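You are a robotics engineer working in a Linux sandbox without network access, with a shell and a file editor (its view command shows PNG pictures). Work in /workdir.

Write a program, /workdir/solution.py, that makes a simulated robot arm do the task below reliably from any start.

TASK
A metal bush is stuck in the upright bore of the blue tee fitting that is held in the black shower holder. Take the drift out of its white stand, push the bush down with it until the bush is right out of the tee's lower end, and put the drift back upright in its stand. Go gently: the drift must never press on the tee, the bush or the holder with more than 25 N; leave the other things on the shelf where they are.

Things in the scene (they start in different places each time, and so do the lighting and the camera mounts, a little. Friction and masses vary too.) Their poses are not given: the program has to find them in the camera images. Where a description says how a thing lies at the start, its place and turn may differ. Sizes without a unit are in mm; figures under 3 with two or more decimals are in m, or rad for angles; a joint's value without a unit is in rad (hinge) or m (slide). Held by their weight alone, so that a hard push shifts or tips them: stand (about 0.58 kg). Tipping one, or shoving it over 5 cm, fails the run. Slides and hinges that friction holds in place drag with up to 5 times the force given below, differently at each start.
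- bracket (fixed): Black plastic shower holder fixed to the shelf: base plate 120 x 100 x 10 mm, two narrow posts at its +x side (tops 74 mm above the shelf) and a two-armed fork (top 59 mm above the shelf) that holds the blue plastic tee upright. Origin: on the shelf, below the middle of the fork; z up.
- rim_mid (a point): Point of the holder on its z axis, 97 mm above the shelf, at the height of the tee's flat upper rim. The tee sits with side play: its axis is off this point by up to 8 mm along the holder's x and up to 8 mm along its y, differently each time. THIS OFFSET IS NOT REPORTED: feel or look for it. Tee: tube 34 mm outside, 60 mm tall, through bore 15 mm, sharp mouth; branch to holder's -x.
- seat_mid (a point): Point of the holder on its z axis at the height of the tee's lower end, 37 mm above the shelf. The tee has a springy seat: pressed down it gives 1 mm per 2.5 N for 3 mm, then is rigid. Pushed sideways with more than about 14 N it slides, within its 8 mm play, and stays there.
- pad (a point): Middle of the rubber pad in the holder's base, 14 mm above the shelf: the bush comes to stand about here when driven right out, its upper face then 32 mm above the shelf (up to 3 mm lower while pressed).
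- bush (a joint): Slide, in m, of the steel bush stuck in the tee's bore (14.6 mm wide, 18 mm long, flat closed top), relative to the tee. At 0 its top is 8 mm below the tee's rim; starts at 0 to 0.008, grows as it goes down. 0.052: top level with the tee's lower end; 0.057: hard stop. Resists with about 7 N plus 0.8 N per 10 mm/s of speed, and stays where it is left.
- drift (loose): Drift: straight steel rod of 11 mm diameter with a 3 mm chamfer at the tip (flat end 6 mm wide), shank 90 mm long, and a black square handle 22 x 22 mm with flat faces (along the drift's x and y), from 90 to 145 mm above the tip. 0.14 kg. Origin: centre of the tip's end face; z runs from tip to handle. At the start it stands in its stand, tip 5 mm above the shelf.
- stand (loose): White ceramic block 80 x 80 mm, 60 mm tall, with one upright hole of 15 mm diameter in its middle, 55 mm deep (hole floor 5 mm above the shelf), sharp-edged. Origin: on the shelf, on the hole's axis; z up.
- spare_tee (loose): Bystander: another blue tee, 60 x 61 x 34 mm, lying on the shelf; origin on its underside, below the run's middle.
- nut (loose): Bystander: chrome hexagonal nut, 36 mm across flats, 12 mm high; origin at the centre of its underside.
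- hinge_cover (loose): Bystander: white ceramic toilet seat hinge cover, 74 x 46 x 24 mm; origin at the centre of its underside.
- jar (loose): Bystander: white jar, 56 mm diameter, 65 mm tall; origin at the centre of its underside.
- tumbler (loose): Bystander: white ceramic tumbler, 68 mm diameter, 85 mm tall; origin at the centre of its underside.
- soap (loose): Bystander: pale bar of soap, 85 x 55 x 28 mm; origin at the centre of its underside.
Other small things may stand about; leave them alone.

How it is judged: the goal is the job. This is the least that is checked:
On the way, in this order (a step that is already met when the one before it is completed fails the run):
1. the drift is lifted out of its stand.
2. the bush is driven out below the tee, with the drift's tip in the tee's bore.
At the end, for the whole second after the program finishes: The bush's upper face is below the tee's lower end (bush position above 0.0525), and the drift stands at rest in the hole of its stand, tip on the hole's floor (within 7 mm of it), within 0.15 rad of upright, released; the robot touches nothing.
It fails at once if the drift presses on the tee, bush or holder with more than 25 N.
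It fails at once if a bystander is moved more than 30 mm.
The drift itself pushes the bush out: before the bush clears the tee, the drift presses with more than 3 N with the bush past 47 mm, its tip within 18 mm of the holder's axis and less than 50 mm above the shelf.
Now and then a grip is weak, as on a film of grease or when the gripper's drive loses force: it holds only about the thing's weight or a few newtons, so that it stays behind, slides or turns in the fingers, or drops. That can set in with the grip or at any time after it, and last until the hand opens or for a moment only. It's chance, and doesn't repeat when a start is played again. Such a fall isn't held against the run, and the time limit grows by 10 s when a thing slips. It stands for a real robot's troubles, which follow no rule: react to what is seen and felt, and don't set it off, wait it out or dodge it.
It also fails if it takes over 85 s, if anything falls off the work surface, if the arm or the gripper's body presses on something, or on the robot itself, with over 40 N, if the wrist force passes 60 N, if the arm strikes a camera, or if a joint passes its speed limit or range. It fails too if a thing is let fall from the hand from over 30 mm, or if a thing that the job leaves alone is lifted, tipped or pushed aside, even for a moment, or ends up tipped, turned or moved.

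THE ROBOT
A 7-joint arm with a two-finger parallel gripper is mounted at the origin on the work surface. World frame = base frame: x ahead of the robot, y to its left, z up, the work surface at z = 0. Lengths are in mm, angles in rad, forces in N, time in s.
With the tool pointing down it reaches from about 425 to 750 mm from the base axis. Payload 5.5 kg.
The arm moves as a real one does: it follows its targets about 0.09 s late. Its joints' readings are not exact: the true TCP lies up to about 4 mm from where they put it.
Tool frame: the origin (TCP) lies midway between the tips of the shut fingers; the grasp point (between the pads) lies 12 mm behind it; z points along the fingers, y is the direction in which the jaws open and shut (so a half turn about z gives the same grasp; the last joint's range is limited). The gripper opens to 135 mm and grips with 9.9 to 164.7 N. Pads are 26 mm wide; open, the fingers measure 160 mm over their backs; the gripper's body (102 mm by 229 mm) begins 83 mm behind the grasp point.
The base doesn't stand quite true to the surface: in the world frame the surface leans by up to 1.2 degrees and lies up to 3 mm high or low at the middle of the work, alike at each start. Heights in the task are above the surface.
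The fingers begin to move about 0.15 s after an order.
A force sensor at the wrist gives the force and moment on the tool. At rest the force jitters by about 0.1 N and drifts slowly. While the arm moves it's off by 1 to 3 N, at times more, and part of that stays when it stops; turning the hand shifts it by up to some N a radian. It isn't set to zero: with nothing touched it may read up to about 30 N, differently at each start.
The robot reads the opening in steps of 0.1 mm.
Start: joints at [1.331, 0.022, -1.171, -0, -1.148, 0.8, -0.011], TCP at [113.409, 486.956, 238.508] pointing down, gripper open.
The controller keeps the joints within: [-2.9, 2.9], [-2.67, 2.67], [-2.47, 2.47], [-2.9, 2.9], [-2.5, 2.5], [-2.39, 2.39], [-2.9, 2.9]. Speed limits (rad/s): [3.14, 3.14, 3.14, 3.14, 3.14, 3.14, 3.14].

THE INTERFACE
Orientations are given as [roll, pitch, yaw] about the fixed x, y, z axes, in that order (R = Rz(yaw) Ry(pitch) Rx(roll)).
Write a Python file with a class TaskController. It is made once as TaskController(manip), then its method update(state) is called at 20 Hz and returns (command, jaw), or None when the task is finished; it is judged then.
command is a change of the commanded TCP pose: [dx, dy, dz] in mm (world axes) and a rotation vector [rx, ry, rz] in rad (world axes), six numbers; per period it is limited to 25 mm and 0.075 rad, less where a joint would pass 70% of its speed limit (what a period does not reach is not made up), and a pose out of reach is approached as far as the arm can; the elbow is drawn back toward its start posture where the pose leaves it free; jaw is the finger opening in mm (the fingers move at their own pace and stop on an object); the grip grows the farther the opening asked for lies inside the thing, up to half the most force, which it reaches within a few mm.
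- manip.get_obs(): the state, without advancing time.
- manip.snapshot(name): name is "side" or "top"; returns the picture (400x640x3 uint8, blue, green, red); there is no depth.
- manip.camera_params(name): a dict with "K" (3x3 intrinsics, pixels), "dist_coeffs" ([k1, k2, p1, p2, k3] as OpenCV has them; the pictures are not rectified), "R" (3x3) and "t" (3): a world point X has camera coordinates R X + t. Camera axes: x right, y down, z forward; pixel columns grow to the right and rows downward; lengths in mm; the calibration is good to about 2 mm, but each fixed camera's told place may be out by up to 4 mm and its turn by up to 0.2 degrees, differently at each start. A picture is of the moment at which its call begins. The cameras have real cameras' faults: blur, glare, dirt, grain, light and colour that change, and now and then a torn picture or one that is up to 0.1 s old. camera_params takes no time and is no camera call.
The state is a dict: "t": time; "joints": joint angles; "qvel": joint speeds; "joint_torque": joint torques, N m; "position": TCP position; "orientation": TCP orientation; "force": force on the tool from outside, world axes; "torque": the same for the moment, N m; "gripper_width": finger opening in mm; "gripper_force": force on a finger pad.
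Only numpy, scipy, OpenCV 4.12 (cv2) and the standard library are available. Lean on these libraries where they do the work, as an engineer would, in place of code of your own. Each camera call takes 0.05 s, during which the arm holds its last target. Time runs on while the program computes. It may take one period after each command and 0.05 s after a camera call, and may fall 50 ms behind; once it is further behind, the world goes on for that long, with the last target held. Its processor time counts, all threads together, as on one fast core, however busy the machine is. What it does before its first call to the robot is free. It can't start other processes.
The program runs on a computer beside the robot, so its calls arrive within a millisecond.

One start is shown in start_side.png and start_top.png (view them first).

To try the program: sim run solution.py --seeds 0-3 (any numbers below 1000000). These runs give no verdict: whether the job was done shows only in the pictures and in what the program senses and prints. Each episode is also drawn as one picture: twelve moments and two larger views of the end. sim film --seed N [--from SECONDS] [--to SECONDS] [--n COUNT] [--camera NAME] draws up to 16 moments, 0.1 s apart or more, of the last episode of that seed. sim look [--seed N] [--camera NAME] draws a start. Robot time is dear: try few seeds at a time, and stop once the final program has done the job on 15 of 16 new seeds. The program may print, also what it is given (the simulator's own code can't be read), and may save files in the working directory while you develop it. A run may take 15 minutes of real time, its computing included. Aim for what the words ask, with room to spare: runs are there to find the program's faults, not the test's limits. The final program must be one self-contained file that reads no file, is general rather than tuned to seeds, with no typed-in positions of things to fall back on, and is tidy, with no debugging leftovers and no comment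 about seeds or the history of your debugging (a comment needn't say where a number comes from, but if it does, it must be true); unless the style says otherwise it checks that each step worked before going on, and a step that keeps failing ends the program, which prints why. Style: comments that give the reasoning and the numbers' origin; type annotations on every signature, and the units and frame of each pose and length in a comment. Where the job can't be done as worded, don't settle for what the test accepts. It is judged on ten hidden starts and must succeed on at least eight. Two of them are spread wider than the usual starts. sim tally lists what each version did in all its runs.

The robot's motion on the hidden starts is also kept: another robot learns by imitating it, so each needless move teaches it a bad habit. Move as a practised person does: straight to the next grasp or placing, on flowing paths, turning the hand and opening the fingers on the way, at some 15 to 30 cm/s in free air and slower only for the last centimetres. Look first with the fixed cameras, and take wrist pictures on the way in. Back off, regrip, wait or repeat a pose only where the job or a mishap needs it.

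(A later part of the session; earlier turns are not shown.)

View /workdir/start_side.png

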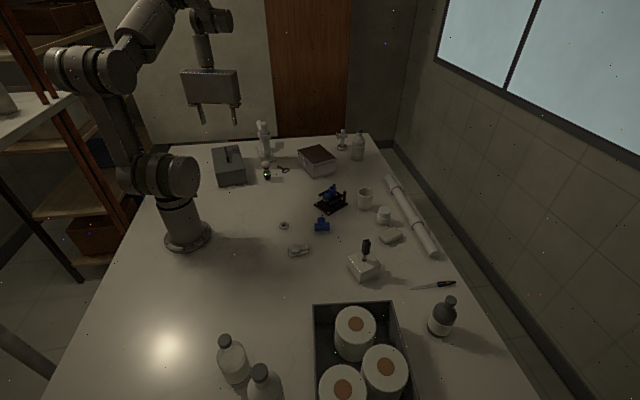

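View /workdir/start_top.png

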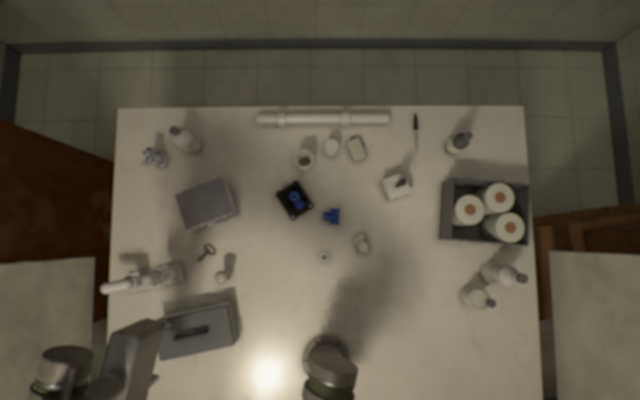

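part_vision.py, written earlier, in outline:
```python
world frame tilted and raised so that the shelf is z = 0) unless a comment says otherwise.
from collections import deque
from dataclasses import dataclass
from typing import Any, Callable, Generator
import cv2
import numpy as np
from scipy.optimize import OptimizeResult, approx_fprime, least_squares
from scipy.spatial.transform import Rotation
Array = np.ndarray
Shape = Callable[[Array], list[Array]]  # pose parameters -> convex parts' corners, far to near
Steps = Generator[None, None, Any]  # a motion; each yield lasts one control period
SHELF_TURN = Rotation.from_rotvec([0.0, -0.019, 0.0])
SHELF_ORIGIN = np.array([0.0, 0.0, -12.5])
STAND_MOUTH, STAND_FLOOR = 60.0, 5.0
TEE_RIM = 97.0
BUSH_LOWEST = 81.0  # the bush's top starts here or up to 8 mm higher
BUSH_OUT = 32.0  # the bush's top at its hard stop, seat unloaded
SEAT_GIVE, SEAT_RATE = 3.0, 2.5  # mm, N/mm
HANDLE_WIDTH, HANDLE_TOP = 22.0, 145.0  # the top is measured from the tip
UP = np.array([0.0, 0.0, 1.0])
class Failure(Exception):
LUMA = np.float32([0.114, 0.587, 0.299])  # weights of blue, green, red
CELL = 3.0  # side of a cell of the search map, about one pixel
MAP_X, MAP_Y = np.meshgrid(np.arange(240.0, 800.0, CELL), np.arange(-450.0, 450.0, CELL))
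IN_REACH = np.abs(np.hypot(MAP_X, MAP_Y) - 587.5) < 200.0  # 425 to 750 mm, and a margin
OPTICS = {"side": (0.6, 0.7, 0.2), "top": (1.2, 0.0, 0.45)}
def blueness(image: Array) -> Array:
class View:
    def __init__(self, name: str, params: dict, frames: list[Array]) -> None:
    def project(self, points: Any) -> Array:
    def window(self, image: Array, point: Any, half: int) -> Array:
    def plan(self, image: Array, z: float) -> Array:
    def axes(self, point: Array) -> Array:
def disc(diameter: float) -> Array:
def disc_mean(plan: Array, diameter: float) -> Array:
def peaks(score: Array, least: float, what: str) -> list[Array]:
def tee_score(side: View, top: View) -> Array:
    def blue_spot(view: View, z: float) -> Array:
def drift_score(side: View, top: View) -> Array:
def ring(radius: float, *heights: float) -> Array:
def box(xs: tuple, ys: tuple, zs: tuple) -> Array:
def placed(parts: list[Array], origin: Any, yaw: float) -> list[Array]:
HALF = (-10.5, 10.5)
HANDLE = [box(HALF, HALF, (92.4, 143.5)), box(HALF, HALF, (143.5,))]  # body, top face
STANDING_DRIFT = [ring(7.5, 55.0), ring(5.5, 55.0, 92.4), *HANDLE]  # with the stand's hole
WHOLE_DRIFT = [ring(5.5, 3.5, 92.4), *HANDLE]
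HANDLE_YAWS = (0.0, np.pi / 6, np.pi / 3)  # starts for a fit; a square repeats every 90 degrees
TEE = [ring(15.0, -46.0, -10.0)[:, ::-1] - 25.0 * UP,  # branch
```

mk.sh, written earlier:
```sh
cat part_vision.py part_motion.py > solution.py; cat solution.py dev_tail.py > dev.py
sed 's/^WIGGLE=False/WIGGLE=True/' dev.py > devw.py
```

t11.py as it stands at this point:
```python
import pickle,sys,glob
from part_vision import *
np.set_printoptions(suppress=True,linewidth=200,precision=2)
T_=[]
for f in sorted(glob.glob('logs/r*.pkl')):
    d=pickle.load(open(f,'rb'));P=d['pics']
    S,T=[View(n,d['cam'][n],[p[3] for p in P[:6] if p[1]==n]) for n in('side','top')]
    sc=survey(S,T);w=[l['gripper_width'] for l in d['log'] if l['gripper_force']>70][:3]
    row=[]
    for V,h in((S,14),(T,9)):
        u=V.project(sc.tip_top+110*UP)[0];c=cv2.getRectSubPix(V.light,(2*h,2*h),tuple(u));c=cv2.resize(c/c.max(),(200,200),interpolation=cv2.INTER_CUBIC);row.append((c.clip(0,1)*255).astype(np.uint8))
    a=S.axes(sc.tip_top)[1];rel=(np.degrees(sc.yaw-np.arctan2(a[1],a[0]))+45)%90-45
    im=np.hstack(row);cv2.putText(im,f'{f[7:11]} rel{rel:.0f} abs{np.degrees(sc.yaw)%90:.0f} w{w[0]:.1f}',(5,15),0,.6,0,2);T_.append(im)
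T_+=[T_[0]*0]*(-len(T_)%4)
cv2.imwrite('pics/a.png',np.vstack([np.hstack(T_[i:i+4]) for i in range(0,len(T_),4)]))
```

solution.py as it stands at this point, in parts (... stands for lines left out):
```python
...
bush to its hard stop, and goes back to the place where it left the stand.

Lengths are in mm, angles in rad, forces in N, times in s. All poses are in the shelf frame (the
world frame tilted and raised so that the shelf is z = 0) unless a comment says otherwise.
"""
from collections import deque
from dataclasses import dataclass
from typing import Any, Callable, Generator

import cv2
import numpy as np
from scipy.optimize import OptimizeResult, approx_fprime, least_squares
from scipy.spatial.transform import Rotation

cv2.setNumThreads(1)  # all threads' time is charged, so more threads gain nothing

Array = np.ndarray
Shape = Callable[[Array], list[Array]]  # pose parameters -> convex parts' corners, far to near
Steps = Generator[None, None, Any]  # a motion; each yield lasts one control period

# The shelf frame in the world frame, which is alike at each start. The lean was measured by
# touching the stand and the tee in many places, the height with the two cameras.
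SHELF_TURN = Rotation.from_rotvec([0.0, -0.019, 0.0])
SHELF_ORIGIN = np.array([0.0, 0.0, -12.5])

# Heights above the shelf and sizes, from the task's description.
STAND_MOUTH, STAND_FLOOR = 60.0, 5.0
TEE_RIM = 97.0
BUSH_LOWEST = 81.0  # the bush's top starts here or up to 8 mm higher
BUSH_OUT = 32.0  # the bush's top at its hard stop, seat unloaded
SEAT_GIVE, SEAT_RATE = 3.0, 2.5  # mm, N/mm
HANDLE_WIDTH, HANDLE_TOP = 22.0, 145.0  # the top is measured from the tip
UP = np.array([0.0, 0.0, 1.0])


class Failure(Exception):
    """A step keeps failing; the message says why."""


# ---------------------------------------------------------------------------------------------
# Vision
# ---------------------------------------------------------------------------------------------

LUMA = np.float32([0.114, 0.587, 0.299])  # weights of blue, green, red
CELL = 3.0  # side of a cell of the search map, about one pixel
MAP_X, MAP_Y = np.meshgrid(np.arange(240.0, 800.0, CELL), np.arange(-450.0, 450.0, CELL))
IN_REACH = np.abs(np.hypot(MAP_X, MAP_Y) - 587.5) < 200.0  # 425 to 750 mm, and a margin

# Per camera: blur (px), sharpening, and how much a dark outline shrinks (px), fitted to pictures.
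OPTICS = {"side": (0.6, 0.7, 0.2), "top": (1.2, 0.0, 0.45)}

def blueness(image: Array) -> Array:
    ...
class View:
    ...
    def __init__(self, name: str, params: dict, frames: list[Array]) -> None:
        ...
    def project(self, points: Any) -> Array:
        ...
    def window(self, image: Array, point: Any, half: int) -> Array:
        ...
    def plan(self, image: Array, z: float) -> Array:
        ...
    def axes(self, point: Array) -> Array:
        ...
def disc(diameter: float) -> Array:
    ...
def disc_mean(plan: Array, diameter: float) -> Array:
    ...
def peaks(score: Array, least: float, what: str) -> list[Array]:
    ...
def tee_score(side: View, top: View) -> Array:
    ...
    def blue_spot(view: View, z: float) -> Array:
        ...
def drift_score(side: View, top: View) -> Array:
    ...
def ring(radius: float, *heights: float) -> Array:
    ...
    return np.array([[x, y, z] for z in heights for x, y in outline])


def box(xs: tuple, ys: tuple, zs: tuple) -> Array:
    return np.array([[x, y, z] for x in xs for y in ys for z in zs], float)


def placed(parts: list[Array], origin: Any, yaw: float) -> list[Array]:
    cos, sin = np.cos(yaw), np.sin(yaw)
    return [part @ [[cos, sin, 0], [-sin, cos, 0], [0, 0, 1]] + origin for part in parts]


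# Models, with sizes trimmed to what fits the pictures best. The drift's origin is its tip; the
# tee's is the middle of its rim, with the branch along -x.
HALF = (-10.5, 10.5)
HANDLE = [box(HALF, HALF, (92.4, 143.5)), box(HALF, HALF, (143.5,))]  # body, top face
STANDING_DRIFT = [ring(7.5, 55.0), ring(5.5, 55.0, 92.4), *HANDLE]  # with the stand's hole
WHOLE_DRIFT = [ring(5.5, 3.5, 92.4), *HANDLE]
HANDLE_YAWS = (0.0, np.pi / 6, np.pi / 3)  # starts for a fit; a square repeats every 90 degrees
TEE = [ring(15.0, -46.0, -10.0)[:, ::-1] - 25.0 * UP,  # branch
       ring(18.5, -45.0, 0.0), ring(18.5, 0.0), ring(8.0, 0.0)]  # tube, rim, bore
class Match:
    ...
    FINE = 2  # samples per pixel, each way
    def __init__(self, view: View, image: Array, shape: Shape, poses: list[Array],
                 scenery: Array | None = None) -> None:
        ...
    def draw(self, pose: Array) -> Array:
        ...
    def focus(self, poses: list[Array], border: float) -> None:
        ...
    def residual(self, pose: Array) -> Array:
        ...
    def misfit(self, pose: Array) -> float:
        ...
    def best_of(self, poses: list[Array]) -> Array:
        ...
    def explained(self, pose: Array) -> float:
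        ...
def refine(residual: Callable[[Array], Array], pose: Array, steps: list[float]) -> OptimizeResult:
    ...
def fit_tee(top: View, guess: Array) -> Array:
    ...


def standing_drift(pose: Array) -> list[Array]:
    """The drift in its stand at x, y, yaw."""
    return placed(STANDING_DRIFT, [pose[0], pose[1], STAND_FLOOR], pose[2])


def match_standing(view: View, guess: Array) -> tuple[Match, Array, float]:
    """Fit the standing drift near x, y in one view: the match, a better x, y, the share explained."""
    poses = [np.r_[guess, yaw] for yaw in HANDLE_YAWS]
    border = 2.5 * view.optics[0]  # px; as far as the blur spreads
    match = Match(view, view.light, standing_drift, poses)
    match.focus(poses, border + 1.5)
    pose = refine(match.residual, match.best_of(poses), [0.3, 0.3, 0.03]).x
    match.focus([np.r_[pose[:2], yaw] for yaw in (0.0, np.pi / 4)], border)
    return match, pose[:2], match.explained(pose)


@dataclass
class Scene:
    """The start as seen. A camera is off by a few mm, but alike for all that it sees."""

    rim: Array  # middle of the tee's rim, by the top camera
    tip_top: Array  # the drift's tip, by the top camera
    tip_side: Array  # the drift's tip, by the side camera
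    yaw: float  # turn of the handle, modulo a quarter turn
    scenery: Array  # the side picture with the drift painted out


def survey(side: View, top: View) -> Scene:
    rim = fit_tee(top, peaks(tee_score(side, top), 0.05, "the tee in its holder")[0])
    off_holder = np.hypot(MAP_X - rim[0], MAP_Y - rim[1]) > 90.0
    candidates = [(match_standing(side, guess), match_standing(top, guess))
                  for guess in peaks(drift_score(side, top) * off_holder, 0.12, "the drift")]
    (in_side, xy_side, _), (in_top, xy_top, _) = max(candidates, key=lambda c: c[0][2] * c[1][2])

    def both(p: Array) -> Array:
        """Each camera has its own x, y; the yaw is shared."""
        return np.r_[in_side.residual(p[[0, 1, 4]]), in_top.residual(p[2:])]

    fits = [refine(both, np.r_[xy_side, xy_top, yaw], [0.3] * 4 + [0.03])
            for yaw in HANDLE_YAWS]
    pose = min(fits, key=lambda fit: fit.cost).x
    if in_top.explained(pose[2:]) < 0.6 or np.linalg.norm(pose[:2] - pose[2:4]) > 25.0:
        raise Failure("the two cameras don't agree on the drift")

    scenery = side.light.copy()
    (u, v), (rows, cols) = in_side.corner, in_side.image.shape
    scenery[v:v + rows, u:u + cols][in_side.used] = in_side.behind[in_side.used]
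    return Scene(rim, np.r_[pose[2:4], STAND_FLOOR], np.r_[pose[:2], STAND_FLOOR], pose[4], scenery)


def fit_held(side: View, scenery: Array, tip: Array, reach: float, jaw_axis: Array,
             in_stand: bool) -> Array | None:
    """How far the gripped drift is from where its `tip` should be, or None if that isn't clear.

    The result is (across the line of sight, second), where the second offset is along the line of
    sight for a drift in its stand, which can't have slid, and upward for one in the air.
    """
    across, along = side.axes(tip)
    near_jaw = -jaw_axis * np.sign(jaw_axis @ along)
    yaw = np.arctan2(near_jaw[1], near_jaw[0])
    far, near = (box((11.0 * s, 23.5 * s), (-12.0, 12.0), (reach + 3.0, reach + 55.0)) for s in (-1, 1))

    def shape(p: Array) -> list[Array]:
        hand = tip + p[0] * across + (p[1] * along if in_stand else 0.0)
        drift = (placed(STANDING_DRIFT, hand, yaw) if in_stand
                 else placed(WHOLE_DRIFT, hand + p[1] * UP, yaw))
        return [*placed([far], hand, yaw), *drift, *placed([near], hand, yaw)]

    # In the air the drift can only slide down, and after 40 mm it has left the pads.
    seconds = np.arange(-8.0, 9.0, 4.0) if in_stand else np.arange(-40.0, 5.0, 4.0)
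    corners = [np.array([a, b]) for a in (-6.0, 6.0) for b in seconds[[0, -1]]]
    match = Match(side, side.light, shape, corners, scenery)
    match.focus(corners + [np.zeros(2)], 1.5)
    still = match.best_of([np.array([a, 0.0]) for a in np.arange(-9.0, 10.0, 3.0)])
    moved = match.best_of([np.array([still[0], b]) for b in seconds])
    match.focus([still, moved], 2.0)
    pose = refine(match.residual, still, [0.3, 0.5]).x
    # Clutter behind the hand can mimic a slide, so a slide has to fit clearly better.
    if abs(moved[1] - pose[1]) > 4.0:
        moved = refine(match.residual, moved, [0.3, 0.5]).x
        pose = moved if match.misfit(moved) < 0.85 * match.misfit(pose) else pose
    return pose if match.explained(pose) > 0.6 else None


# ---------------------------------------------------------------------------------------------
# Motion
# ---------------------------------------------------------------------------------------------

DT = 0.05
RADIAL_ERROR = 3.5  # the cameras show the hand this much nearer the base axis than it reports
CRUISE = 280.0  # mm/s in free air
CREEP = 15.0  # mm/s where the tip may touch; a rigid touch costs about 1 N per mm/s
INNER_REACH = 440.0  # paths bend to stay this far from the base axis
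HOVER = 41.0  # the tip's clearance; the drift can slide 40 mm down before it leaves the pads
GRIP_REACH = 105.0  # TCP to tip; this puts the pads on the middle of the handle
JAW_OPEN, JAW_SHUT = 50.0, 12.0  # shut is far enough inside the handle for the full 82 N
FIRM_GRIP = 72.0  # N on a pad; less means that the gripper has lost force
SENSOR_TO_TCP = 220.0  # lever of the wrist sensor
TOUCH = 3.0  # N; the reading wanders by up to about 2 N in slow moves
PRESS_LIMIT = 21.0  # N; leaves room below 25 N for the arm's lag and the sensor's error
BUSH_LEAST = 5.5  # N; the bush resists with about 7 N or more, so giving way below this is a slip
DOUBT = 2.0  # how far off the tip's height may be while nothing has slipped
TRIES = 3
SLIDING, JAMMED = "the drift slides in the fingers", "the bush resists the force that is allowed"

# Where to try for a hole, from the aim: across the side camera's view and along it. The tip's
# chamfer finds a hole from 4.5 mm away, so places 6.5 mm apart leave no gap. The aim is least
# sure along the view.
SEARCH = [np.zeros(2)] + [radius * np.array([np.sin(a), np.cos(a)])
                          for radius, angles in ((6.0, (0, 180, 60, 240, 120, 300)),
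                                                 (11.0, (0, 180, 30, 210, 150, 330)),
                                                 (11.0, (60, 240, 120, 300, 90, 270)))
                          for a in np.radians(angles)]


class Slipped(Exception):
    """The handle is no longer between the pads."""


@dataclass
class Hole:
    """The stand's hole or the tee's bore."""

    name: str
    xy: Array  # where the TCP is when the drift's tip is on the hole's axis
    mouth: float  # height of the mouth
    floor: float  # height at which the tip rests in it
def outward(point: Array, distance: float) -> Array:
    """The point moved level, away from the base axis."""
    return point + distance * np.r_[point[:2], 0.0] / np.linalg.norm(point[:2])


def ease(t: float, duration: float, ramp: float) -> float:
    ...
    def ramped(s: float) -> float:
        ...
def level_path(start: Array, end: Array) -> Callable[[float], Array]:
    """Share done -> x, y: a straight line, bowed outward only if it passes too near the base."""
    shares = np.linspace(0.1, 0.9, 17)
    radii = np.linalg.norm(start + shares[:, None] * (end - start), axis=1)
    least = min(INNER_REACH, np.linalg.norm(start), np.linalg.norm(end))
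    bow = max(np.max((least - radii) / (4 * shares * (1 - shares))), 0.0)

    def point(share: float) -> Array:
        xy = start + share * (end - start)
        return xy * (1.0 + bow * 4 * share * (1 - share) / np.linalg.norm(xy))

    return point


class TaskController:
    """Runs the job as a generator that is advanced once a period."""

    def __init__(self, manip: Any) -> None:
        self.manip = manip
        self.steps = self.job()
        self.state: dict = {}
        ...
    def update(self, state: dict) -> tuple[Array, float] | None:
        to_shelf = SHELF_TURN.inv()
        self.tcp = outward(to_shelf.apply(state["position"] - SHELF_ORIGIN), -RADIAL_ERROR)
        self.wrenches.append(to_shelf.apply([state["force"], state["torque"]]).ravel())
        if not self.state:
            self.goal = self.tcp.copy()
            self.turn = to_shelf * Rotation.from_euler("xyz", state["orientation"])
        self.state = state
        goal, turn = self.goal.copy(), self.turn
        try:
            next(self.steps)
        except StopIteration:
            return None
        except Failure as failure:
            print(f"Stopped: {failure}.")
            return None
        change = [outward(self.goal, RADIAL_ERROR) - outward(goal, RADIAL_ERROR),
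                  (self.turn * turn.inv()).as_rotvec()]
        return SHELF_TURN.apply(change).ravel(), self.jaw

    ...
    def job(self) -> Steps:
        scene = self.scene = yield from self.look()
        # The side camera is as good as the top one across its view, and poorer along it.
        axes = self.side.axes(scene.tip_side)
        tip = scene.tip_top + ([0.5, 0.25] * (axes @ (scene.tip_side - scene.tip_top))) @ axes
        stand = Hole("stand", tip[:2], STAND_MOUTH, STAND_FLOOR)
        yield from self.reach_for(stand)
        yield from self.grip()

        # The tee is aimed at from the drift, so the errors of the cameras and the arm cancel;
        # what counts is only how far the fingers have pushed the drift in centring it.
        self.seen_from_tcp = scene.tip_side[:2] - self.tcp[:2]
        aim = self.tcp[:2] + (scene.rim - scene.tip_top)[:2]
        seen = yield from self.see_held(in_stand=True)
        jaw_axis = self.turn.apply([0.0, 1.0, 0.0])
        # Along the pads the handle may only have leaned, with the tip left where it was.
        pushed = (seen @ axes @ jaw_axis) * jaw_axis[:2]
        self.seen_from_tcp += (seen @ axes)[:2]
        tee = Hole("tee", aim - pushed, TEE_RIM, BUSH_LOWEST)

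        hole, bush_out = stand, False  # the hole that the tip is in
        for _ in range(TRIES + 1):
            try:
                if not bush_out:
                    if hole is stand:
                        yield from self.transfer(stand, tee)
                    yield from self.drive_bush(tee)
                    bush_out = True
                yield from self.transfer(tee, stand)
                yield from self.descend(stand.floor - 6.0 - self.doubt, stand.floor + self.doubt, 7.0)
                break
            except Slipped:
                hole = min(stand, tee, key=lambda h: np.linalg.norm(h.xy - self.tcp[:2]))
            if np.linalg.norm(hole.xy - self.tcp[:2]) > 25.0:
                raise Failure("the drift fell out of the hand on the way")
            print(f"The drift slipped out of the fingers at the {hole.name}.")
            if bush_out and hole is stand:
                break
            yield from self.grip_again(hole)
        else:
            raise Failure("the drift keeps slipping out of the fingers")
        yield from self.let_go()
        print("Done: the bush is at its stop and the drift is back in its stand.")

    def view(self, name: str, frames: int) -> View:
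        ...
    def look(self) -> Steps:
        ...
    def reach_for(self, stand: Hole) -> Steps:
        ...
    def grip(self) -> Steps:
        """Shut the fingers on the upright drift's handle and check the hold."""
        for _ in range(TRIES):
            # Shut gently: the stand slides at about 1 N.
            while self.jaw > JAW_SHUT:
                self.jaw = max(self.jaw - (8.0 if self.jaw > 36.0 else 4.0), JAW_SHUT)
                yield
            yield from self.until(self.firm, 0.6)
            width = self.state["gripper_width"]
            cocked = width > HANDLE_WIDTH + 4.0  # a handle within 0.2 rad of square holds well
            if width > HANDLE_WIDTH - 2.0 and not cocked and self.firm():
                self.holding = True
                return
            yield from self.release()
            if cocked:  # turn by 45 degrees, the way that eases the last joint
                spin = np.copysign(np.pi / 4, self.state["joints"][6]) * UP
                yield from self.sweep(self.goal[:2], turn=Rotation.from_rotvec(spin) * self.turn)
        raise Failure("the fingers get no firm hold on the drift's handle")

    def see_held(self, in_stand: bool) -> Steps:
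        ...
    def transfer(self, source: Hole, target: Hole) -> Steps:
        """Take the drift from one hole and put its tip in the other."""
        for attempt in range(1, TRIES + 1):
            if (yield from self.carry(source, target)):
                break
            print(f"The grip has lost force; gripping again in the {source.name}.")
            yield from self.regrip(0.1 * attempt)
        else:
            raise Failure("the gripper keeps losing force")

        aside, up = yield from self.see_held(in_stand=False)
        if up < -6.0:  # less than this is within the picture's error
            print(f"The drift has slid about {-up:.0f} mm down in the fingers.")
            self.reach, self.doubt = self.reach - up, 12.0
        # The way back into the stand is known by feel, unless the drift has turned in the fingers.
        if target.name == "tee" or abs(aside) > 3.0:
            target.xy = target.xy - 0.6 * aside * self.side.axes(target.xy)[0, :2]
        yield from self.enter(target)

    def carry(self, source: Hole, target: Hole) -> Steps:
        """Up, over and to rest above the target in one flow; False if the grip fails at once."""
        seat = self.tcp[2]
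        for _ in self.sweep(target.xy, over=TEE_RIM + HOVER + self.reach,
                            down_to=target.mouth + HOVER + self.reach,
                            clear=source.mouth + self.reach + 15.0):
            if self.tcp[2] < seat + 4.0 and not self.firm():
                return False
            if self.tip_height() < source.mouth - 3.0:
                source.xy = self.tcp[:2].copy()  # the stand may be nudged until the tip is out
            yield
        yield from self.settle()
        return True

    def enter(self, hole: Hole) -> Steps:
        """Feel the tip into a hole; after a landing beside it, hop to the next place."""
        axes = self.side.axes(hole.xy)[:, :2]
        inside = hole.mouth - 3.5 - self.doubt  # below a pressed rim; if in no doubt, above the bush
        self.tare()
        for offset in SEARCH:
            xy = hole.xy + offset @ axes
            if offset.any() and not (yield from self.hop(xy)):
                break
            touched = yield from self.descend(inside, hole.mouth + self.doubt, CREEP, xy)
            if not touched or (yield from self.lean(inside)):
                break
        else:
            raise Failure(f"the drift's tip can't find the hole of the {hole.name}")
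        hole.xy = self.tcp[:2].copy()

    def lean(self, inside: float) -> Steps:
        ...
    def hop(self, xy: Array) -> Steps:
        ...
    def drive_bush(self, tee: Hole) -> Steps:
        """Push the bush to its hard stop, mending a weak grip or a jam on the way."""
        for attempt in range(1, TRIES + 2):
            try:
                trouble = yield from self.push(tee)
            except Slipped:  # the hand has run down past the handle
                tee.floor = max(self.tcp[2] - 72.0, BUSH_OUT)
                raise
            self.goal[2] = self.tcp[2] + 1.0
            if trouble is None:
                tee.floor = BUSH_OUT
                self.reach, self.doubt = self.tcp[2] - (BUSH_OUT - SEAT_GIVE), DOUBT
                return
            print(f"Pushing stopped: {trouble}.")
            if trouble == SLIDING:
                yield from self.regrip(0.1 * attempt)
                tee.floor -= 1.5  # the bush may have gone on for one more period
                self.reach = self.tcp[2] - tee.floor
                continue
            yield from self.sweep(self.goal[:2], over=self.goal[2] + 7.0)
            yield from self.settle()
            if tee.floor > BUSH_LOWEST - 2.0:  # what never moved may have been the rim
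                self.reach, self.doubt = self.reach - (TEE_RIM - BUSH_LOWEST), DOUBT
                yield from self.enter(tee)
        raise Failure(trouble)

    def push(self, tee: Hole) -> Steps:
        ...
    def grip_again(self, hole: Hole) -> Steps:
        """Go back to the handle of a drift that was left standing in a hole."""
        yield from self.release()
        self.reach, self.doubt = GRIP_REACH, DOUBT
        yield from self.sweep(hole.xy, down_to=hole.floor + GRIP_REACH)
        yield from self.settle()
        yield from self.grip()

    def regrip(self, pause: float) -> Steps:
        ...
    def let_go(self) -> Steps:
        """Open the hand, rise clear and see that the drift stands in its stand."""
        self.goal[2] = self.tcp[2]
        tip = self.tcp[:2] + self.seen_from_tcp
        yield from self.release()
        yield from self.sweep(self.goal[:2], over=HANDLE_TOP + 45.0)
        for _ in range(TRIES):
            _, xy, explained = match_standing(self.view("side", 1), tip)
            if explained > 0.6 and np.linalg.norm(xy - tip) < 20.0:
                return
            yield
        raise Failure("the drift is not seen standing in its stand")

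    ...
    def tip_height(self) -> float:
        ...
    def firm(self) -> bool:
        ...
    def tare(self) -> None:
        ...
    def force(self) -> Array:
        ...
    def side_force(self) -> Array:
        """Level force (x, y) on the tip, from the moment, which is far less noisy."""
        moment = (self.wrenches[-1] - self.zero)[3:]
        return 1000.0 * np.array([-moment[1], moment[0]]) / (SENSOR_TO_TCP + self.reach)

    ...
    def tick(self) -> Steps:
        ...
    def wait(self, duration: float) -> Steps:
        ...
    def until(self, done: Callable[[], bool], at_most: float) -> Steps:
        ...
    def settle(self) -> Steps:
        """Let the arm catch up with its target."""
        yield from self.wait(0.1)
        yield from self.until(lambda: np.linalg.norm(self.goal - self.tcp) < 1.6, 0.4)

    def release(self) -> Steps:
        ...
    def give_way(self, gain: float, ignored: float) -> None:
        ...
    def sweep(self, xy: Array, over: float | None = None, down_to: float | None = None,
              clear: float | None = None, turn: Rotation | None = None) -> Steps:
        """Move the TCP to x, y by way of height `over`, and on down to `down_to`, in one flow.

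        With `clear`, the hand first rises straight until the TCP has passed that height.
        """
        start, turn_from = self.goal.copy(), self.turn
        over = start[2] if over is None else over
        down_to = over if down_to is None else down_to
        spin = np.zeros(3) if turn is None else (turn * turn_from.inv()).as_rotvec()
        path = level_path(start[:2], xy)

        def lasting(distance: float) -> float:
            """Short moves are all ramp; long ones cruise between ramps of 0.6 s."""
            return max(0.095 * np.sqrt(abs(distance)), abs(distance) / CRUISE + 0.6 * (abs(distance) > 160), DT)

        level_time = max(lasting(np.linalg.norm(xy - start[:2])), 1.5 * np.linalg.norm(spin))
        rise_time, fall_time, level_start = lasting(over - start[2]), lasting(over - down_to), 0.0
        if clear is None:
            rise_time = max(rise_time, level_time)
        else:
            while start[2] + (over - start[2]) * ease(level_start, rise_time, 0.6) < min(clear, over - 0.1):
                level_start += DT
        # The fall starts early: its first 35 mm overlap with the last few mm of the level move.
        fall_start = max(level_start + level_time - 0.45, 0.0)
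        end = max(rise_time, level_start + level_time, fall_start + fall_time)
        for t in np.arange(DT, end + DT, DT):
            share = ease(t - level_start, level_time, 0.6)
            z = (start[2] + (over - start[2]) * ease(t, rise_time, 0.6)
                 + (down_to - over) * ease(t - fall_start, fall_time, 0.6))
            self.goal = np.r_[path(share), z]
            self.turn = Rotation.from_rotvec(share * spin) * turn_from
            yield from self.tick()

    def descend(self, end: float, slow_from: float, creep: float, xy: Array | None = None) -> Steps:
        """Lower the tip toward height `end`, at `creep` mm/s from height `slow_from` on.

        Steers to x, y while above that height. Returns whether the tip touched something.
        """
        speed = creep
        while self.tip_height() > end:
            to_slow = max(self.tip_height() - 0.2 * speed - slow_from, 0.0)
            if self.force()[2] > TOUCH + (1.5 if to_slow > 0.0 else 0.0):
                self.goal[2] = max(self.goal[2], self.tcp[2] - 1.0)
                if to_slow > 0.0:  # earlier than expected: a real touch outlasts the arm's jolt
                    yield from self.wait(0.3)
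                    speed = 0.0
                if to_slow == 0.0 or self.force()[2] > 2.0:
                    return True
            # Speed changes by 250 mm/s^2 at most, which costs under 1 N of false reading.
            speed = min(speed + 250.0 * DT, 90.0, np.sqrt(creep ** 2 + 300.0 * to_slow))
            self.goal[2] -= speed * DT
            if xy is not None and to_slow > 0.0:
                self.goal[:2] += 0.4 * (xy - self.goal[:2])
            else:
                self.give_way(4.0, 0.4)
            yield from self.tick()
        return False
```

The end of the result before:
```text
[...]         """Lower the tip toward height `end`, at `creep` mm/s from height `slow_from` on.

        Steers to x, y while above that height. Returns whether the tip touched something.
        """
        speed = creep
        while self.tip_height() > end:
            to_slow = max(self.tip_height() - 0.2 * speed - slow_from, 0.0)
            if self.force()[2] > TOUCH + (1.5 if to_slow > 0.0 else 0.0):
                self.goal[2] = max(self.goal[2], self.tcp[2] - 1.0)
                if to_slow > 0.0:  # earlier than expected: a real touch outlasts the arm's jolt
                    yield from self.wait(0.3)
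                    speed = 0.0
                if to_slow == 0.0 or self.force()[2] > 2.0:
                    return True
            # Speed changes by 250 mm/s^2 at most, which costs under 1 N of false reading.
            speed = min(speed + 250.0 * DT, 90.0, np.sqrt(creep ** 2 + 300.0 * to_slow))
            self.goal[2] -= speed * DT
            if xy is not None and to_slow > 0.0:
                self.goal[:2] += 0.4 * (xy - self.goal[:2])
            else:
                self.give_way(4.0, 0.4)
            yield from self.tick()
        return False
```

```bash
cd /workdir; python3 - <<'E'
def rep(a,b):
    global s
    assert s.count(a)==1,(s.count(a),a)
    s=s.replace(a,b)
s=open('part_vision.py').read()
rep("from typing import Any, Callable, Generator","from typing import Any, Callable, Generator, TypeVar")
rep("Steps = Generator[None, None, Any]  # a motion; each yield lasts one control period",
    'Result = TypeVar("Result")\nSteps = Generator[None, None, Result]  # a motion; each yield lasts one control period')
rep('''def match_standing(view: View, guess: Array) -> tuple[Match, Array, float]:
    """Fit the standing drift near x, y in one view: the match, a better x, y, the share explained."""''',
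'''def match_standing(view: View, guess: Array,
                   scenery: Array | None = None) -> tuple[Match, Array, float]:
    """Fit the standing drift near x, y; gives the match, a better x, y and the share explained."""''')
rep("Match(view, view.light, standing_drift, poses)","Match(view, view.light, standing_drift, poses, scenery)")
rep('''@dataclass
class Scene:''','''def still_standing(side: View, scenery: Array, xy: Array) -> bool:
    """Whether the handle shows above x, y: darker than what the empty stand would leave there."""
    match, found, _ = match_standing(side, xy, scenery)
    handle = match.draw(np.r_[found, 0.0])[..., 2] > 0.8
    darkness = match.image[handle].mean() / match.behind[handle].mean()
    return bool(darkness < 0.8 and np.linalg.norm(found - xy) < 20.0)


@dataclass
class Scene:''')
rep('''    far, near = (box((11.0 * s, 23.5 * s), (-12.0, 12.0), (reach + 3.0, reach + 55.0)) for s in (-1, 1))
''','''    # The fingers, 12.5 mm thick, shut on the handle; their tips are `reach` above the drift's.
    far, near = (box((11.0 * sign, 23.5 * sign), (-12.0, 12.0), (reach + 3.0, reach + 55.0))
                 for sign in (-1, 1))
''')
rep('''    return Scene(rim, np.r_[pose[2:4], STAND_FLOOR], np.r_[pose[:2], STAND_FLOOR], pose[4], scenery)''',
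'''    tip_side, tip_top = np.r_[pose[:2], STAND_FLOOR], np.r_[pose[2:4], STAND_FLOOR]
    return Scene(rim, tip_top, tip_side, pose[4], scenery)''')
rep('''def survey(side: View, top: View) -> Scene:
''','''def survey(side: View, top: View) -> Scene:
    """Search the work area for the tee and the drift, then fit their models."""
''')
rep("HANDLE_WIDTH, HANDLE_TOP = 22.0, 145.0  # the top is measured from the tip","BUSH_DAMPING = 0.08  # N per mm/s\nHANDLE_WIDTH, HANDLE_TOP = 22.0, 145.0  # the top is measured from the tip\nDRIFT_WEIGHT = 1.4  # N")
rep("CELL = 3.0  # side of a cell of the search map, about one pixel","# The search map covers the part of the shelf that the arm can work on.\nCELL = 3.0  # side of a cell, about one pixel")
rep('''def placed(parts: list[Array], origin: Any, yaw: float) -> list[Array]:
''','''def placed(parts: list[Array], origin: Any, yaw: float) -> list[Array]:
    """A model's parts, turned about z and moved to a point of the shelf frame."""
''')
open('part_vision.py','w').write(s)
E
cat > part_motion.py <<'E'


# ---------------------------------------------------------------------------------------------
# Motion
# ---------------------------------------------------------------------------------------------

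DT = 0.05  # control period
LAG = 0.2  # s; how far the arm may be behind its target when pushing, joint friction included
RADIAL_ERROR = 3.5  # the cameras show the hand this much nearer the base axis than it reports
SENSOR_TO_TCP = 220.0  # lever of the wrist sensor, from the ratio of moment to side force

CRUISE, RAMP = 280.0, 0.6  # mm/s in free air; s to reach that speed
CREEP = 15.0  # mm/s where the tip may touch; a rigid touch costs up to 1 N per mm/s
INNER_REACH = 440.0  # paths bend to stay this far from the base axis
HOVER = 41.0  # the tip's clearance; the drift can slide 40 mm down before it leaves the pads
ABOVE_HANDLE = STAND_FLOOR + HANDLE_TOP + 40.0  # TCP height of the empty hand

GRIP_REACH = 105.0  # TCP to tip; this puts the pads on the middle of the handle
DOUBT = 2.0  # how far off the tip's height may be while nothing has slipped
JAW_OPEN, JAW_SHUT = 50.0, 12.0  # shut is far enough inside the handle for the full 82 N
FIRM_GRIP = 72.0  # N on a pad; less means that the gripper has lost force

TOUCH = 3.0  # N; the reading wanders by up to about 2 N in slow moves
PRESS_LIMIT = 21.0  # N; leaves room below 25 N for the arm's lag and the sensor's error
BUSH_LEAST = 5.5  # N; the bush takes about 7 N or more, so giving way below this is a slip
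TRIES = 3
SLIDING, JAMMED = "the drift slides in the fingers", "the bush resists the force that is allowed"

# Where to try for a hole, as offsets from the aim across and along the side camera's view. The
# tip's chamfer finds a hole from 4.5 mm away, so places 6 mm apart leave no gap. The aim is least
# sure along the view, so those places come first.
SEARCH = [radius * np.array([np.sin(angle), np.cos(angle)])
          for radius, degrees in ((0.0, [0]), (6.0, [0, 180, 60, 240, 120, 300]),
                                  (11.0, [0, 180, 30, 210, 150, 330, 60, 240, 120, 300, 90, 270]))
          for angle in np.radians(degrees)]


class Slipped(Exception):
    """The pads no longer hold the handle."""


@dataclass
class Hole:
    """The stand's hole or the tee's bore."""

    name: str
    xy: Array  # where the TCP is when the drift's tip is on the hole's axis
    mouth: float  # height of the mouth
    floor: float  # height at which the tip rests in it


def outward(point: Array, distance: float) -> Array:
    """The point moved level, away from the base axis."""
    return point + distance * np.r_[point[:2], 0.0] / np.linalg.norm(point[:2])


def move_time(distance: float) -> float:
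    """Long moves cruise between two ramps; short ones are all ramp, at the same acceleration."""
    ramps = abs(distance) / (CRUISE * RAMP)
    return max(RAMP * (ramps + 1.0 if ramps > 1.0 else 2.0 * np.sqrt(ramps)), DT)


def ease(t: float, duration: float) -> float:
    """Share of a move done at time t: the speed rises smoothly, holds, and falls smoothly."""
    ramp = min(RAMP, duration / 2)

    def ramped(s: float) -> float:
        u = np.clip(s / ramp, 0.0, 1.0)
        return ramp * (u ** 3 - u ** 4 / 2) + max(s - ramp, 0.0)

    t = min(t, duration)
    return (ramped(t) - ramped(t - duration + ramp)) / (duration - ramp)


def level_path(start: Array, end: Array) -> Callable[[float], Array]:
    """Share done -> x, y: a straight line, bowed outward only if it passes too near the base."""
    shares = np.linspace(0.1, 0.9, 17)
    radii = np.linalg.norm(start + shares[:, None] * (end - start), axis=1)
    least = min(INNER_REACH, np.linalg.norm(start), np.linalg.norm(end))
    bow = max(np.max((least - radii) / (4 * shares * (1 - shares))), 0.0)

    def point(share: float) -> Array:
        xy = start + share * (end - start)
        return xy * (1.0 + bow * 4 * share * (1 - share) / np.linalg.norm(xy))

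    return point


class TaskController:
    """Runs the job as a generator that is advanced once a period."""

    side: View  # the side camera at the start
    scene: Scene

    def __init__(self, manip: Any) -> None:
        self.manip = manip
        self.steps = self.job()
        self.state: dict = {}  # as the robot reports it, in the world frame
        self.tcp = np.zeros(3)  # measured TCP
        self.goal = np.zeros(3)  # commanded TCP
        self.turn = Rotation.identity()  # commanded orientation
        self.jaw = JAW_OPEN  # commanded opening
        self.holding = False
        self.reach = GRIP_REACH  # from the TCP down to the held drift's tip
        self.doubt = DOUBT  # how far off `reach` may be
        self.seen_from_tcp = np.zeros(2)  # x, y of the tip as the side camera has it, from the TCP
        self.wrenches: deque[Array] = deque(maxlen=3)  # latest forces (N) and moments (N m)
        self.zero = np.zeros(6)  # their reading with the drift hanging free

    def update(self, state: dict) -> tuple[Array, float] | None:
        """World-frame change of the commanded pose (mm, rad) and the opening; None at the end."""
        to_shelf = SHELF_TURN.inv()
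        self.tcp = outward(to_shelf.apply(state["position"] - SHELF_ORIGIN), -RADIAL_ERROR)
        self.wrenches.append(to_shelf.apply([state["force"], state["torque"]]).ravel())
        if not self.state:
            self.goal = self.tcp.copy()
            self.turn = to_shelf * Rotation.from_euler("xyz", state["orientation"])
        self.state = state
        goal, turn = self.goal.copy(), self.turn
        try:
            next(self.steps)
        except StopIteration:
            return None
        except Failure as failure:
            print(f"Stopped: {failure}.")
            return None
        change = [outward(self.goal, RADIAL_ERROR) - outward(goal, RADIAL_ERROR),
                  (self.turn * turn.inv()).as_rotvec()]
        return SHELF_TURN.apply(change).ravel(), self.jaw

    # ----- the job -----

    def job(self) -> Steps[None]:
        self.scene = yield from self.look()
        stand = yield from self.reach_for_drift()
        yield from self.grip()
        tee = yield from self.aim_at_tee()

        hole, bush_out = stand, False  # `hole` is where the drift was last gripped
        for _ in range(TRIES + 1):
            try:
                if not bush_out:
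                    if hole is stand:
                        yield from self.transfer(stand, tee)
                    yield from self.drive_bush(tee)
                    bush_out = True
                yield from self.transfer(tee, stand)
                yield from self.lower(stand)
                break
            except Slipped:
                hole = min(stand, tee, key=lambda h: np.linalg.norm(h.xy - self.tcp[:2]))
            if np.linalg.norm(hole.xy - self.tcp[:2]) > 25.0:
                raise Failure("the drift fell out of the hand on the way")
            print(f"The drift slipped out of the fingers at the {hole.name}.")
            if bush_out and hole is stand:
                break
            yield from self.grip_again(hole)
        else:
            raise Failure("the drift keeps slipping out of the fingers")
        yield from self.let_go()
        print("Done: the bush is at its stop and the drift is back in its stand.")

    def look(self) -> Steps[Scene]:
        for _ in range(TRIES):
            self.side = self.view("side", 3)
            try:
                return survey(self.side, self.view("top", 3))
            except Failure as failure:
                reason = failure
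            yield
        raise reason

    def reach_for_drift(self) -> Steps[Hole]:
        """One sweep to the handle, turning and narrowing the hand on the way. Gives the stand."""
        scene = self.scene
        # The side camera is as good as the top one across its view, and poorer along it.
        axes = self.side.axes(scene.tip_side)
        tip = scene.tip_top + ([0.5, 0.25] * (axes @ (scene.tip_side - scene.tip_top))) @ axes

        # Take the pair of the handle's faces that needs least turning of the hand, but keep the
        # last joint, which makes up for the base's swing, within 2.6 of its 2.9 rad.
        yaw_now = self.turn.as_euler("xyz")[2]
        swing = min(np.arctan2(p[1], p[0]) for p in (tip, scene.rim))
        swing -= np.arctan2(self.tcp[1], self.tcp[0])
        middle = yaw_now + min(0.1, swing + 2.6 - np.pi / 4)
        yaw = middle + (scene.yaw - middle + np.pi / 4) % (np.pi / 2) - np.pi / 4

        yield from self.sweep(tip[:2], over=ABOVE_HANDLE, down_to=STAND_FLOOR + GRIP_REACH,
                              turn=Rotation.from_euler("xyz", [np.pi, 0.0, yaw]))
        yield from self.settle()
        return Hole("stand", tip[:2], STAND_MOUTH, STAND_FLOOR)

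    def grip(self) -> Steps[None]:
        """Shut the fingers on the upright drift's handle and check the hold."""
        for _ in range(TRIES):
            while self.jaw > JAW_SHUT:  # slower near the handle: the stand slides at about 1 N
                self.jaw = max(self.jaw - (8.0 if self.jaw > 36.0 else 4.0), JAW_SHUT)
                yield
            yield from self.until(self.firm, 0.6)
            width = self.state["gripper_width"]
            by_corners = width > HANDLE_WIDTH + 4.0  # more than about 0.2 rad off square
            if width > HANDLE_WIDTH - 2.0 and not by_corners and self.firm():
                self.holding = True
                return
            yield from self.release()
            if by_corners:  # turn by 45 degrees, the way that eases the last joint
                spin = np.copysign(np.pi / 4, self.state["joints"][6]) * UP
                yield from self.sweep(self.goal[:2], turn=Rotation.from_rotvec(spin) * self.turn)
        raise Failure("the fingers get no firm hold on the drift's handle")

    def aim_at_tee(self) -> Steps[Hole]:
        """Aim from the drift's place, so that the cameras' and the arm's errors mostly cancel.

        What is left is how far the fingers have pushed the drift in centring it.
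        """
        scene = self.scene
        self.seen_from_tcp = scene.tip_side[:2] - self.tcp[:2]
        aim = self.tcp + scene.rim - scene.tip_top
        pushed = (yield from self.see_held(in_stand=True)) @ self.side.axes(scene.tip_side)
        self.seen_from_tcp += pushed[:2]
        # The tip follows the handle along the jaw axis; along the pads the drift only leans.
        aim -= (pushed @ self.jaw_axis()) * self.jaw_axis()
        return Hole("tee", aim[:2], TEE_RIM, BUSH_LOWEST)

    def transfer(self, source: Hole, target: Hole) -> Steps[None]:
        """Take the drift from one hole and put its tip in the other."""
        for attempt in range(1, TRIES + 1):
            if (yield from self.carry(source, target)):
                break
            print(f"The grip has lost force; gripping again in the {source.name}.")
            yield from self.regrip(0.1 * attempt)
        else:
            raise Failure("the gripper keeps losing force")

        aside, up = yield from self.see_held(in_stand=False)
        if up < -6.0:  # less than this is within the picture's error
            print(f"The drift has slid about {-up:.0f} mm down in the fingers.")
            # The fit can be off by the depth of the handle's top face in the picture.
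            self.reach, self.doubt = self.reach - up, 12.0
        # The picture is about as sure as the aim at the tee; the way back into the stand is
        # known better, unless the drift has turned in the fingers.
        if target.name == "tee" or abs(aside) > 3.0:
            target.xy = target.xy - 0.6 * aside * self.side.axes(target.xy)[0, :2]
        yield from self.enter(target)

    def carry(self, source: Hole, target: Hole) -> Steps[bool]:
        """Up, over and to rest above the target in one flow; False if the grip fails at once."""
        seated = self.tcp[2]
        for _ in self.sweep(target.xy, over=TEE_RIM + HOVER + self.reach,
                            down_to=target.mouth + HOVER + self.reach,
                            clear=source.mouth + 15.0 + self.reach):
            if self.tcp[2] < seated + 4.0 and not self.firm():
                return False
            if self.tip_height() < source.mouth - 3.0:
                source.xy = self.tcp[:2].copy()  # the stand may be nudged until the tip is out
            yield
        yield from self.settle()
        return True

    def enter(self, hole: Hole) -> Steps[None]:
        """Feel the tip into a hole; after a landing beside it, hop to the next place."""
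        axes = self.side.axes(hole.xy)[:, :2]
        inside = hole.mouth - (SEAT_GIVE + 0.5 + self.doubt)  # lower than a pressed rim can be
        self.tare()
        for offset in SEARCH:
            xy = hole.xy + offset @ axes
            if offset.any() and not (yield from self.hop(xy)):
                break
            touched = yield from self.descend(inside, hole.mouth + self.doubt, CREEP, xy)
            if not touched or (yield from self.lean(inside)):
                break
        else:
            raise Failure(f"the drift's tip can't find the hole of the {hole.name}")
        hole.xy = self.tcp[:2].copy()

    def lean(self, inside: float) -> Steps[bool]:
        """Press with 5 N and give way sideways; whether the tip slides in to height `inside`."""
        for period in range(40):
            push = self.force()[2]
            self.give_way(5.0, 0.3)
            self.goal[2] -= np.clip(2.0 * (5.0 - push), -6.0, 8.0) * DT
            yield from self.tick()
            if self.tip_height() < inside:
                return True
            # The 45-degree chamfer would turn much of the push into side force; a flat doesn't.
            if period >= 5 and push > TOUCH and np.linalg.norm(self.side_force()) < 0.3 * push:
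                break
        return False

    def hop(self, xy: Array) -> Steps[bool]:
        """Lift the tip just clear and move to x, y. False if a wall shows it is in the hole."""
        start = self.tcp.copy()
        for _ in self.sweep(xy, over=start[2] + 4.5, clear=start[2] + 4.0):
            yield
            if self.force()[2] < 2.0 and np.linalg.norm(self.side_force()) > TOUCH:
                yield from self.sweep(start[:2])
                return False
        yield from self.settle()
        return True

    def drive_bush(self, tee: Hole) -> Steps[None]:
        """Push the bush to its hard stop, mending a weak grip or a jam on the way."""
        for attempt in range(1, TRIES + 2):
            try:
                trouble = yield from self.push(tee)
            except Slipped:  # the pads have run down to the handle's end, some 70 mm from the tip
                tee.floor = max(self.tcp[2] - 72.0, BUSH_OUT)
                raise
            self.goal[2] = self.tcp[2] + 1.0  # stop pressing
            if trouble is None:
                tee.floor = BUSH_OUT
                self.reach, self.doubt = self.tcp[2] - (BUSH_OUT - SEAT_GIVE), DOUBT
                return
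            print(f"Pushing stopped: {trouble}.")
            if trouble == SLIDING:
                yield from self.regrip(0.1 * attempt)
                tee.floor -= 1.5  # the bush may have gone on for one more period
                self.reach = self.tcp[2] - tee.floor
                continue
            yield from self.sweep(self.goal[:2], over=self.goal[2] + 7.0)
            yield from self.settle()
            if tee.floor > BUSH_LOWEST - 2.0:  # what never moved may have been the rim
                self.reach, self.doubt = self.reach - (TEE_RIM - BUSH_LOWEST), DOUBT
                yield from self.enter(tee)
        raise Failure(trouble)

    def push(self, tee: Hole) -> Steps[str | None]:
        """Push down until the hard stop is felt. Gives None then, or else the trouble.

        Heights count from the first touch, with the bush taken to be as low as it can be
        (`tee.floor`, kept up to date). So the stop never comes early, wherever the handle is held.
        """
        speed, height = CREEP, self.tip_height()
        drags: list[float] = []  # the moving bush's friction, N
        met = firm_at = None  # tip heights: on meeting the bush, and when last pushing it firmly
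        while True:
            push = self.force()[2]
            sunk = np.clip(push / SEAT_RATE, 0.0, SEAT_GIVE)
            friction = push - BUSH_DAMPING * max(height - self.tip_height(), 0.0) / DT
            drag = np.median(drags[-20:]) if drags else 0.0
            if met is None and push > 2.0:
                met = firm_at = tee.floor - sunk
                self.reach = self.tcp[2] - met
            elif push < 1.0 and not drags:  # it was only a brush with the wall
                met = None
            height = self.tip_height()
            if friction > max(BUSH_LEAST, 0.65 * drag):
                firm_at, tee.floor = height, min(tee.floor, height + sunk)
                if met - height > SEAT_GIVE:
                    drags.append(friction)

            # The stop shows as a sudden rise above the drag; it comes with the seat pressed down.
            to_slow = height - LAG * speed - (BUSH_OUT - SEAT_GIVE + 0.5)
            if to_slow < 1.0 and push > min(drag + 3.5 if drag else np.inf, PRESS_LIMIT - 1.0):
                return None
            if np.linalg.norm(self.force()) > PRESS_LIMIT:
                return JAMMED
            if self.tcp[2] < TEE_RIM + 8.0:
                raise Slipped
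            # Going on without force for longer than the seat's give means the drift is sliding.
            if met is None and height < tee.floor - 20.0:
                return SLIDING
            if met is not None and (not self.firm() or firm_at - height > SEAT_GIVE + 0.5):
                return SLIDING

            # Up to 25 mm/s (2 N of damping) once the bush moves, braking at 75 mm/s^2 to a speed
            # at which meeting the stop stays within the limit.
            slow = np.clip(PRESS_LIMIT - drag - 2.5, 1.5, 6.0)
            if drags:
                wanted = min(25.0, np.sqrt(slow ** 2 + 150.0 * max(to_slow, 0.0)),
                             5.0 * (PRESS_LIMIT - push))
            else:
                wanted = min(CREEP if to_slow > 5.0 else slow, PRESS_LIMIT - 1.5 - push)
            speed = np.clip(wanted, 1.5, speed + 4.0)
            self.goal[2] -= speed * DT
            self.give_way(2.0, 0.7)
            yield from self.tick()

    def lower(self, stand: Hole) -> Steps[None]:
        """Put the tip down on the hole's floor."""
        # With a weak grip the floor isn't felt, but well below its height the tip must be on it.
        yield from self.descend(stand.floor - 6.0 - self.doubt, stand.floor + self.doubt, 7.0)
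        self.goal[2] = self.tcp[2]

    def let_go(self) -> Steps[None]:
        """Open the hand, rise clear and see that the drift stands in its stand."""
        tip = self.tcp[:2] + self.seen_from_tcp
        yield from self.release()
        yield from self.sweep(self.goal[:2], over=ABOVE_HANDLE)
        for _ in range(TRIES):
            if still_standing(self.view("side", 1), self.scene.scenery, tip):
                return
            yield
        raise Failure("the drift is not seen standing in its stand")

    # ----- mishaps -----

    def regrip(self, pause: float) -> Steps[None]:
        """Open for `pause` s and shut again before the drift, on its flat end, can lean over."""
        self.goal[2] = self.tcp[2] + 1.0
        self.jaw = HANDLE_WIDTH + 8.0
        yield from self.wait(pause)
        self.jaw = JAW_SHUT
        yield from self.wait(0.3)
        yield from self.until(self.firm, 0.4)

    def grip_again(self, hole: Hole) -> Steps[None]:
        """Go back to the handle of a drift that was left standing in a hole."""
        yield from self.release()
        self.reach, self.doubt = GRIP_REACH, DOUBT
        yield from self.sweep(hole.xy, down_to=hole.floor + GRIP_REACH)
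        yield from self.settle()
        self.tare()
        self.zero[2] -= DRIFT_WEIGHT
        yield from self.grip()

    # ----- senses -----

    def view(self, name: str, frames: int) -> View:
        """A camera's view now, from one picture or three."""
        pictures = [self.manip.snapshot(name) for _ in range(frames)]
        return View(name, self.manip.camera_params(name), (pictures * 3)[:3])

    def see_held(self, in_stand: bool) -> Steps[Array]:
        """The held drift's offsets, as fit_held gives them; zero if it can't be made out."""
        for _ in range(2):
            yield from self.tick()
            height = STAND_FLOOR if in_stand else self.tip_height()
            tip = np.r_[self.tcp[:2] + self.seen_from_tcp, height]
            seen = fit_held(self.view("side", 1), self.scene.scenery, tip, self.reach,
                            self.jaw_axis(), in_stand)
            if seen is not None:
                return seen
        return np.zeros(2)

    def tip_height(self) -> float:
        return self.tcp[2] - self.reach

    def jaw_axis(self) -> Array:
        return self.turn.apply([0.0, 1.0, 0.0])

    def firm(self) -> bool:
        return self.state["gripper_force"] > FIRM_GRIP

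    def tare(self) -> None:
        self.zero = np.mean(self.wrenches, axis=0)

    def force(self) -> Array:
        """Contact force on the drift."""
        return (self.wrenches[-1] - self.zero)[:3]

    def side_force(self) -> Array:
        """Level force (x, y) on the tip, from the moment, which is far less noisy."""
        moment = (self.wrenches[-1] - self.zero)[3:]
        return 1000.0 * np.array([-moment[1], moment[0]]) / (SENSOR_TO_TCP + self.reach)

    # ----- moves -----

    def tick(self) -> Steps[None]:
        """One period; fingers that close further have lost the handle."""
        yield
        if self.holding and self.state["gripper_width"] < HANDLE_WIDTH - 4.0:
            self.holding = False
            raise Slipped

    def wait(self, duration: float) -> Steps[None]:
        for _ in range(round(duration / DT)):
            yield from self.tick()

    def until(self, done: Callable[[], bool], at_most: float) -> Steps[None]:
        for _ in range(round(at_most / DT)):
            if done():
                return
            yield from self.tick()

    def settle(self) -> Steps[None]:
        """Let the arm catch up with its target."""
        yield from self.wait(0.1)
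        yield from self.until(lambda: np.linalg.norm(self.goal - self.tcp) < 1.6, 0.4)

    def release(self) -> Steps[None]:
        self.holding = False
        self.jaw = JAW_OPEN
        yield from self.until(lambda: self.state["gripper_width"] > JAW_OPEN - 10.0, 1.0)

    def give_way(self, gain: float, ignored: float) -> None:
        """Move with the side force, at `gain` mm/s per N above `ignored` N, up to 8 mm/s."""
        force = self.side_force()
        size = np.linalg.norm(force)
        if size > ignored:
            self.goal[:2] += force / size * min(gain * (size - ignored), 8.0) * DT

    def sweep(self, xy: Array, over: float | None = None, down_to: float | None = None,
              clear: float | None = None, turn: Rotation | None = None) -> Steps[None]:
        """Move the TCP to x, y by way of height `over`, and on down to `down_to`, in one flow.

        With `clear`, the hand first rises straight until the TCP has passed that height.
        """
        start, turn_from = self.goal.copy(), self.turn
        over = start[2] if over is None else over
        rise, fall = over - start[2], 0.0 if down_to is None else over - down_to
        spin = np.zeros(3) if turn is None else (turn * turn_from.inv()).as_rotvec()
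        path = level_path(start[:2], xy)

        level_time = max(move_time(np.linalg.norm(xy - start[:2])), 1.5 * np.linalg.norm(spin))
        rise_time, fall_time, level_start = move_time(rise), move_time(fall), 0.0
        if clear is None:
            rise_time = max(rise_time, level_time)
        else:
            while level_start < rise_time and start[2] + rise * ease(level_start, rise_time) < clear:
                level_start += DT
        # The fall rounds the corner: the level move ends before the hand is 50 mm down.
        fall_start = max(level_start + level_time - 0.45, 0.0)
        end = max(rise_time, level_start + level_time, fall_start + fall_time)
        for t in np.arange(DT, end + DT, DT):
            share = ease(t - level_start, level_time)
            z = start[2] + rise * ease(t, rise_time) - fall * ease(t - fall_start, fall_time)
            self.goal = np.r_[path(share), z]
            self.turn = Rotation.from_rotvec(share * spin) * turn_from
            yield from self.tick()

    def descend(self, end: float, slow_from: float, creep: float,
                xy: Array | None = None) -> Steps[bool]:
        """Lower the tip toward height `end`, at `creep` mm/s from height `slow_from` on.

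        Steers the TCP to x, y while above that height. Gives whether the tip touched something.
        """
        speed = creep
        while self.tip_height() > end:
            to_slow = max(self.tip_height() - LAG * speed - slow_from, 0.0)
            early = to_slow > 0.0
            if self.force()[2] > (1.5 * TOUCH if early else TOUCH):  # noisier at speed
                self.goal[2] = max(self.goal[2], self.tcp[2] - 1.0)
                if early:  # a real touch outlasts a jolt of the arm
                    yield from self.wait(0.3)
                    speed = 0.0
                if not early or self.force()[2] > 2.0:
                    return True
            # Gentle changes of speed keep the hand's inertia out of the force reading.
            speed = min(speed + 250.0 * DT, 90.0, np.sqrt(creep ** 2 + 300.0 * to_slow))
            self.goal[2] -= speed * DT
            if xy is not None and early:
                self.goal[:2] += 0.4 * (xy - self.goal[:2])
            else:
                self.give_way(4.0, 0.4)
            yield from self.tick()
        return False
E
sh mk.sh; awk 'length>100{print FILENAME": "FNR": "length}' solution.py
cat > t13.py <<'E'
import pickle,glob
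from part_vision import *
np.set_printoptions(suppress=True,linewidth=200,precision=2)
for f in sorted(glob.glob('logs/r*.pkl')):
    d=pickle.load(open(f,'rb'));P=d['pics']
    if 'aim' not in d['notes'] or len(P)<10: continue
    S,T=[View(n,d['cam'][n],[p[3] for p in P[:6] if p[1]==n]) for n in('side','top')];sc=survey(S,T);tip=sc.tip_side[:2];o=[]
    for p in(P[-1],P[7]):
        V=View('side',d['cam']['side'],[p[3]]*3)
        m,xy,e=match_standing(V,tip,sc.scenery);h=m.draw(np.r_[xy,0])[...,2]>.8;o+=[still_standing(V,sc.scenery,tip),np.linalg.norm(xy-tip),m.image[h].mean()/m.behind[h].mean()]
    print(f[5:10],np.array(o))
E
python3 t13.py
```

```text
solution.py: 892: 101
r1797 [ 1.   10.1   0.37  0.    4.72  1.02]
r1797 [0.   8.62 1.17 0.   4.64 0.84]
r1797 [1.   1.56 0.44 0.   1.73 0.97]
r1797 [1.   5.6  0.38 0.   3.19 0.98]
r1805 [1.   6.3  0.37 0.   0.67 0.97]
r1824 [1.   3.35 0.37 0.   3.23 0.82]
r1824 [1.   4.78 0.27 0.   3.45 0.99]
r1825 [1.   4.66 0.3  0.   0.71 0.98]
r1829 [1.   3.35 0.22 1.   9.89 0.66]
r1829 [1.   5.74 0.29 0.   4.13 0.98]
r1829 [1.   6.51 0.28 0.   1.98 0.98]
r1830 [1.   3.47 0.3  0.   4.25 0.98]
r1864 [1.   3.61 0.29 0.   0.82 1.01]
r1864 [1.   4.77 0.29 0.   0.98 0.98]
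r1871 [ 1.    5.25  0.27  0.   27.71  1.01]
r1872 [ 1.    3.69  0.15  0.   10.63  1.  ]
r1872 [1.   5.25 0.45 0.   1.62 0.85]
r1872 [1.   6.21 0.24 0.   1.72 1.03]
```

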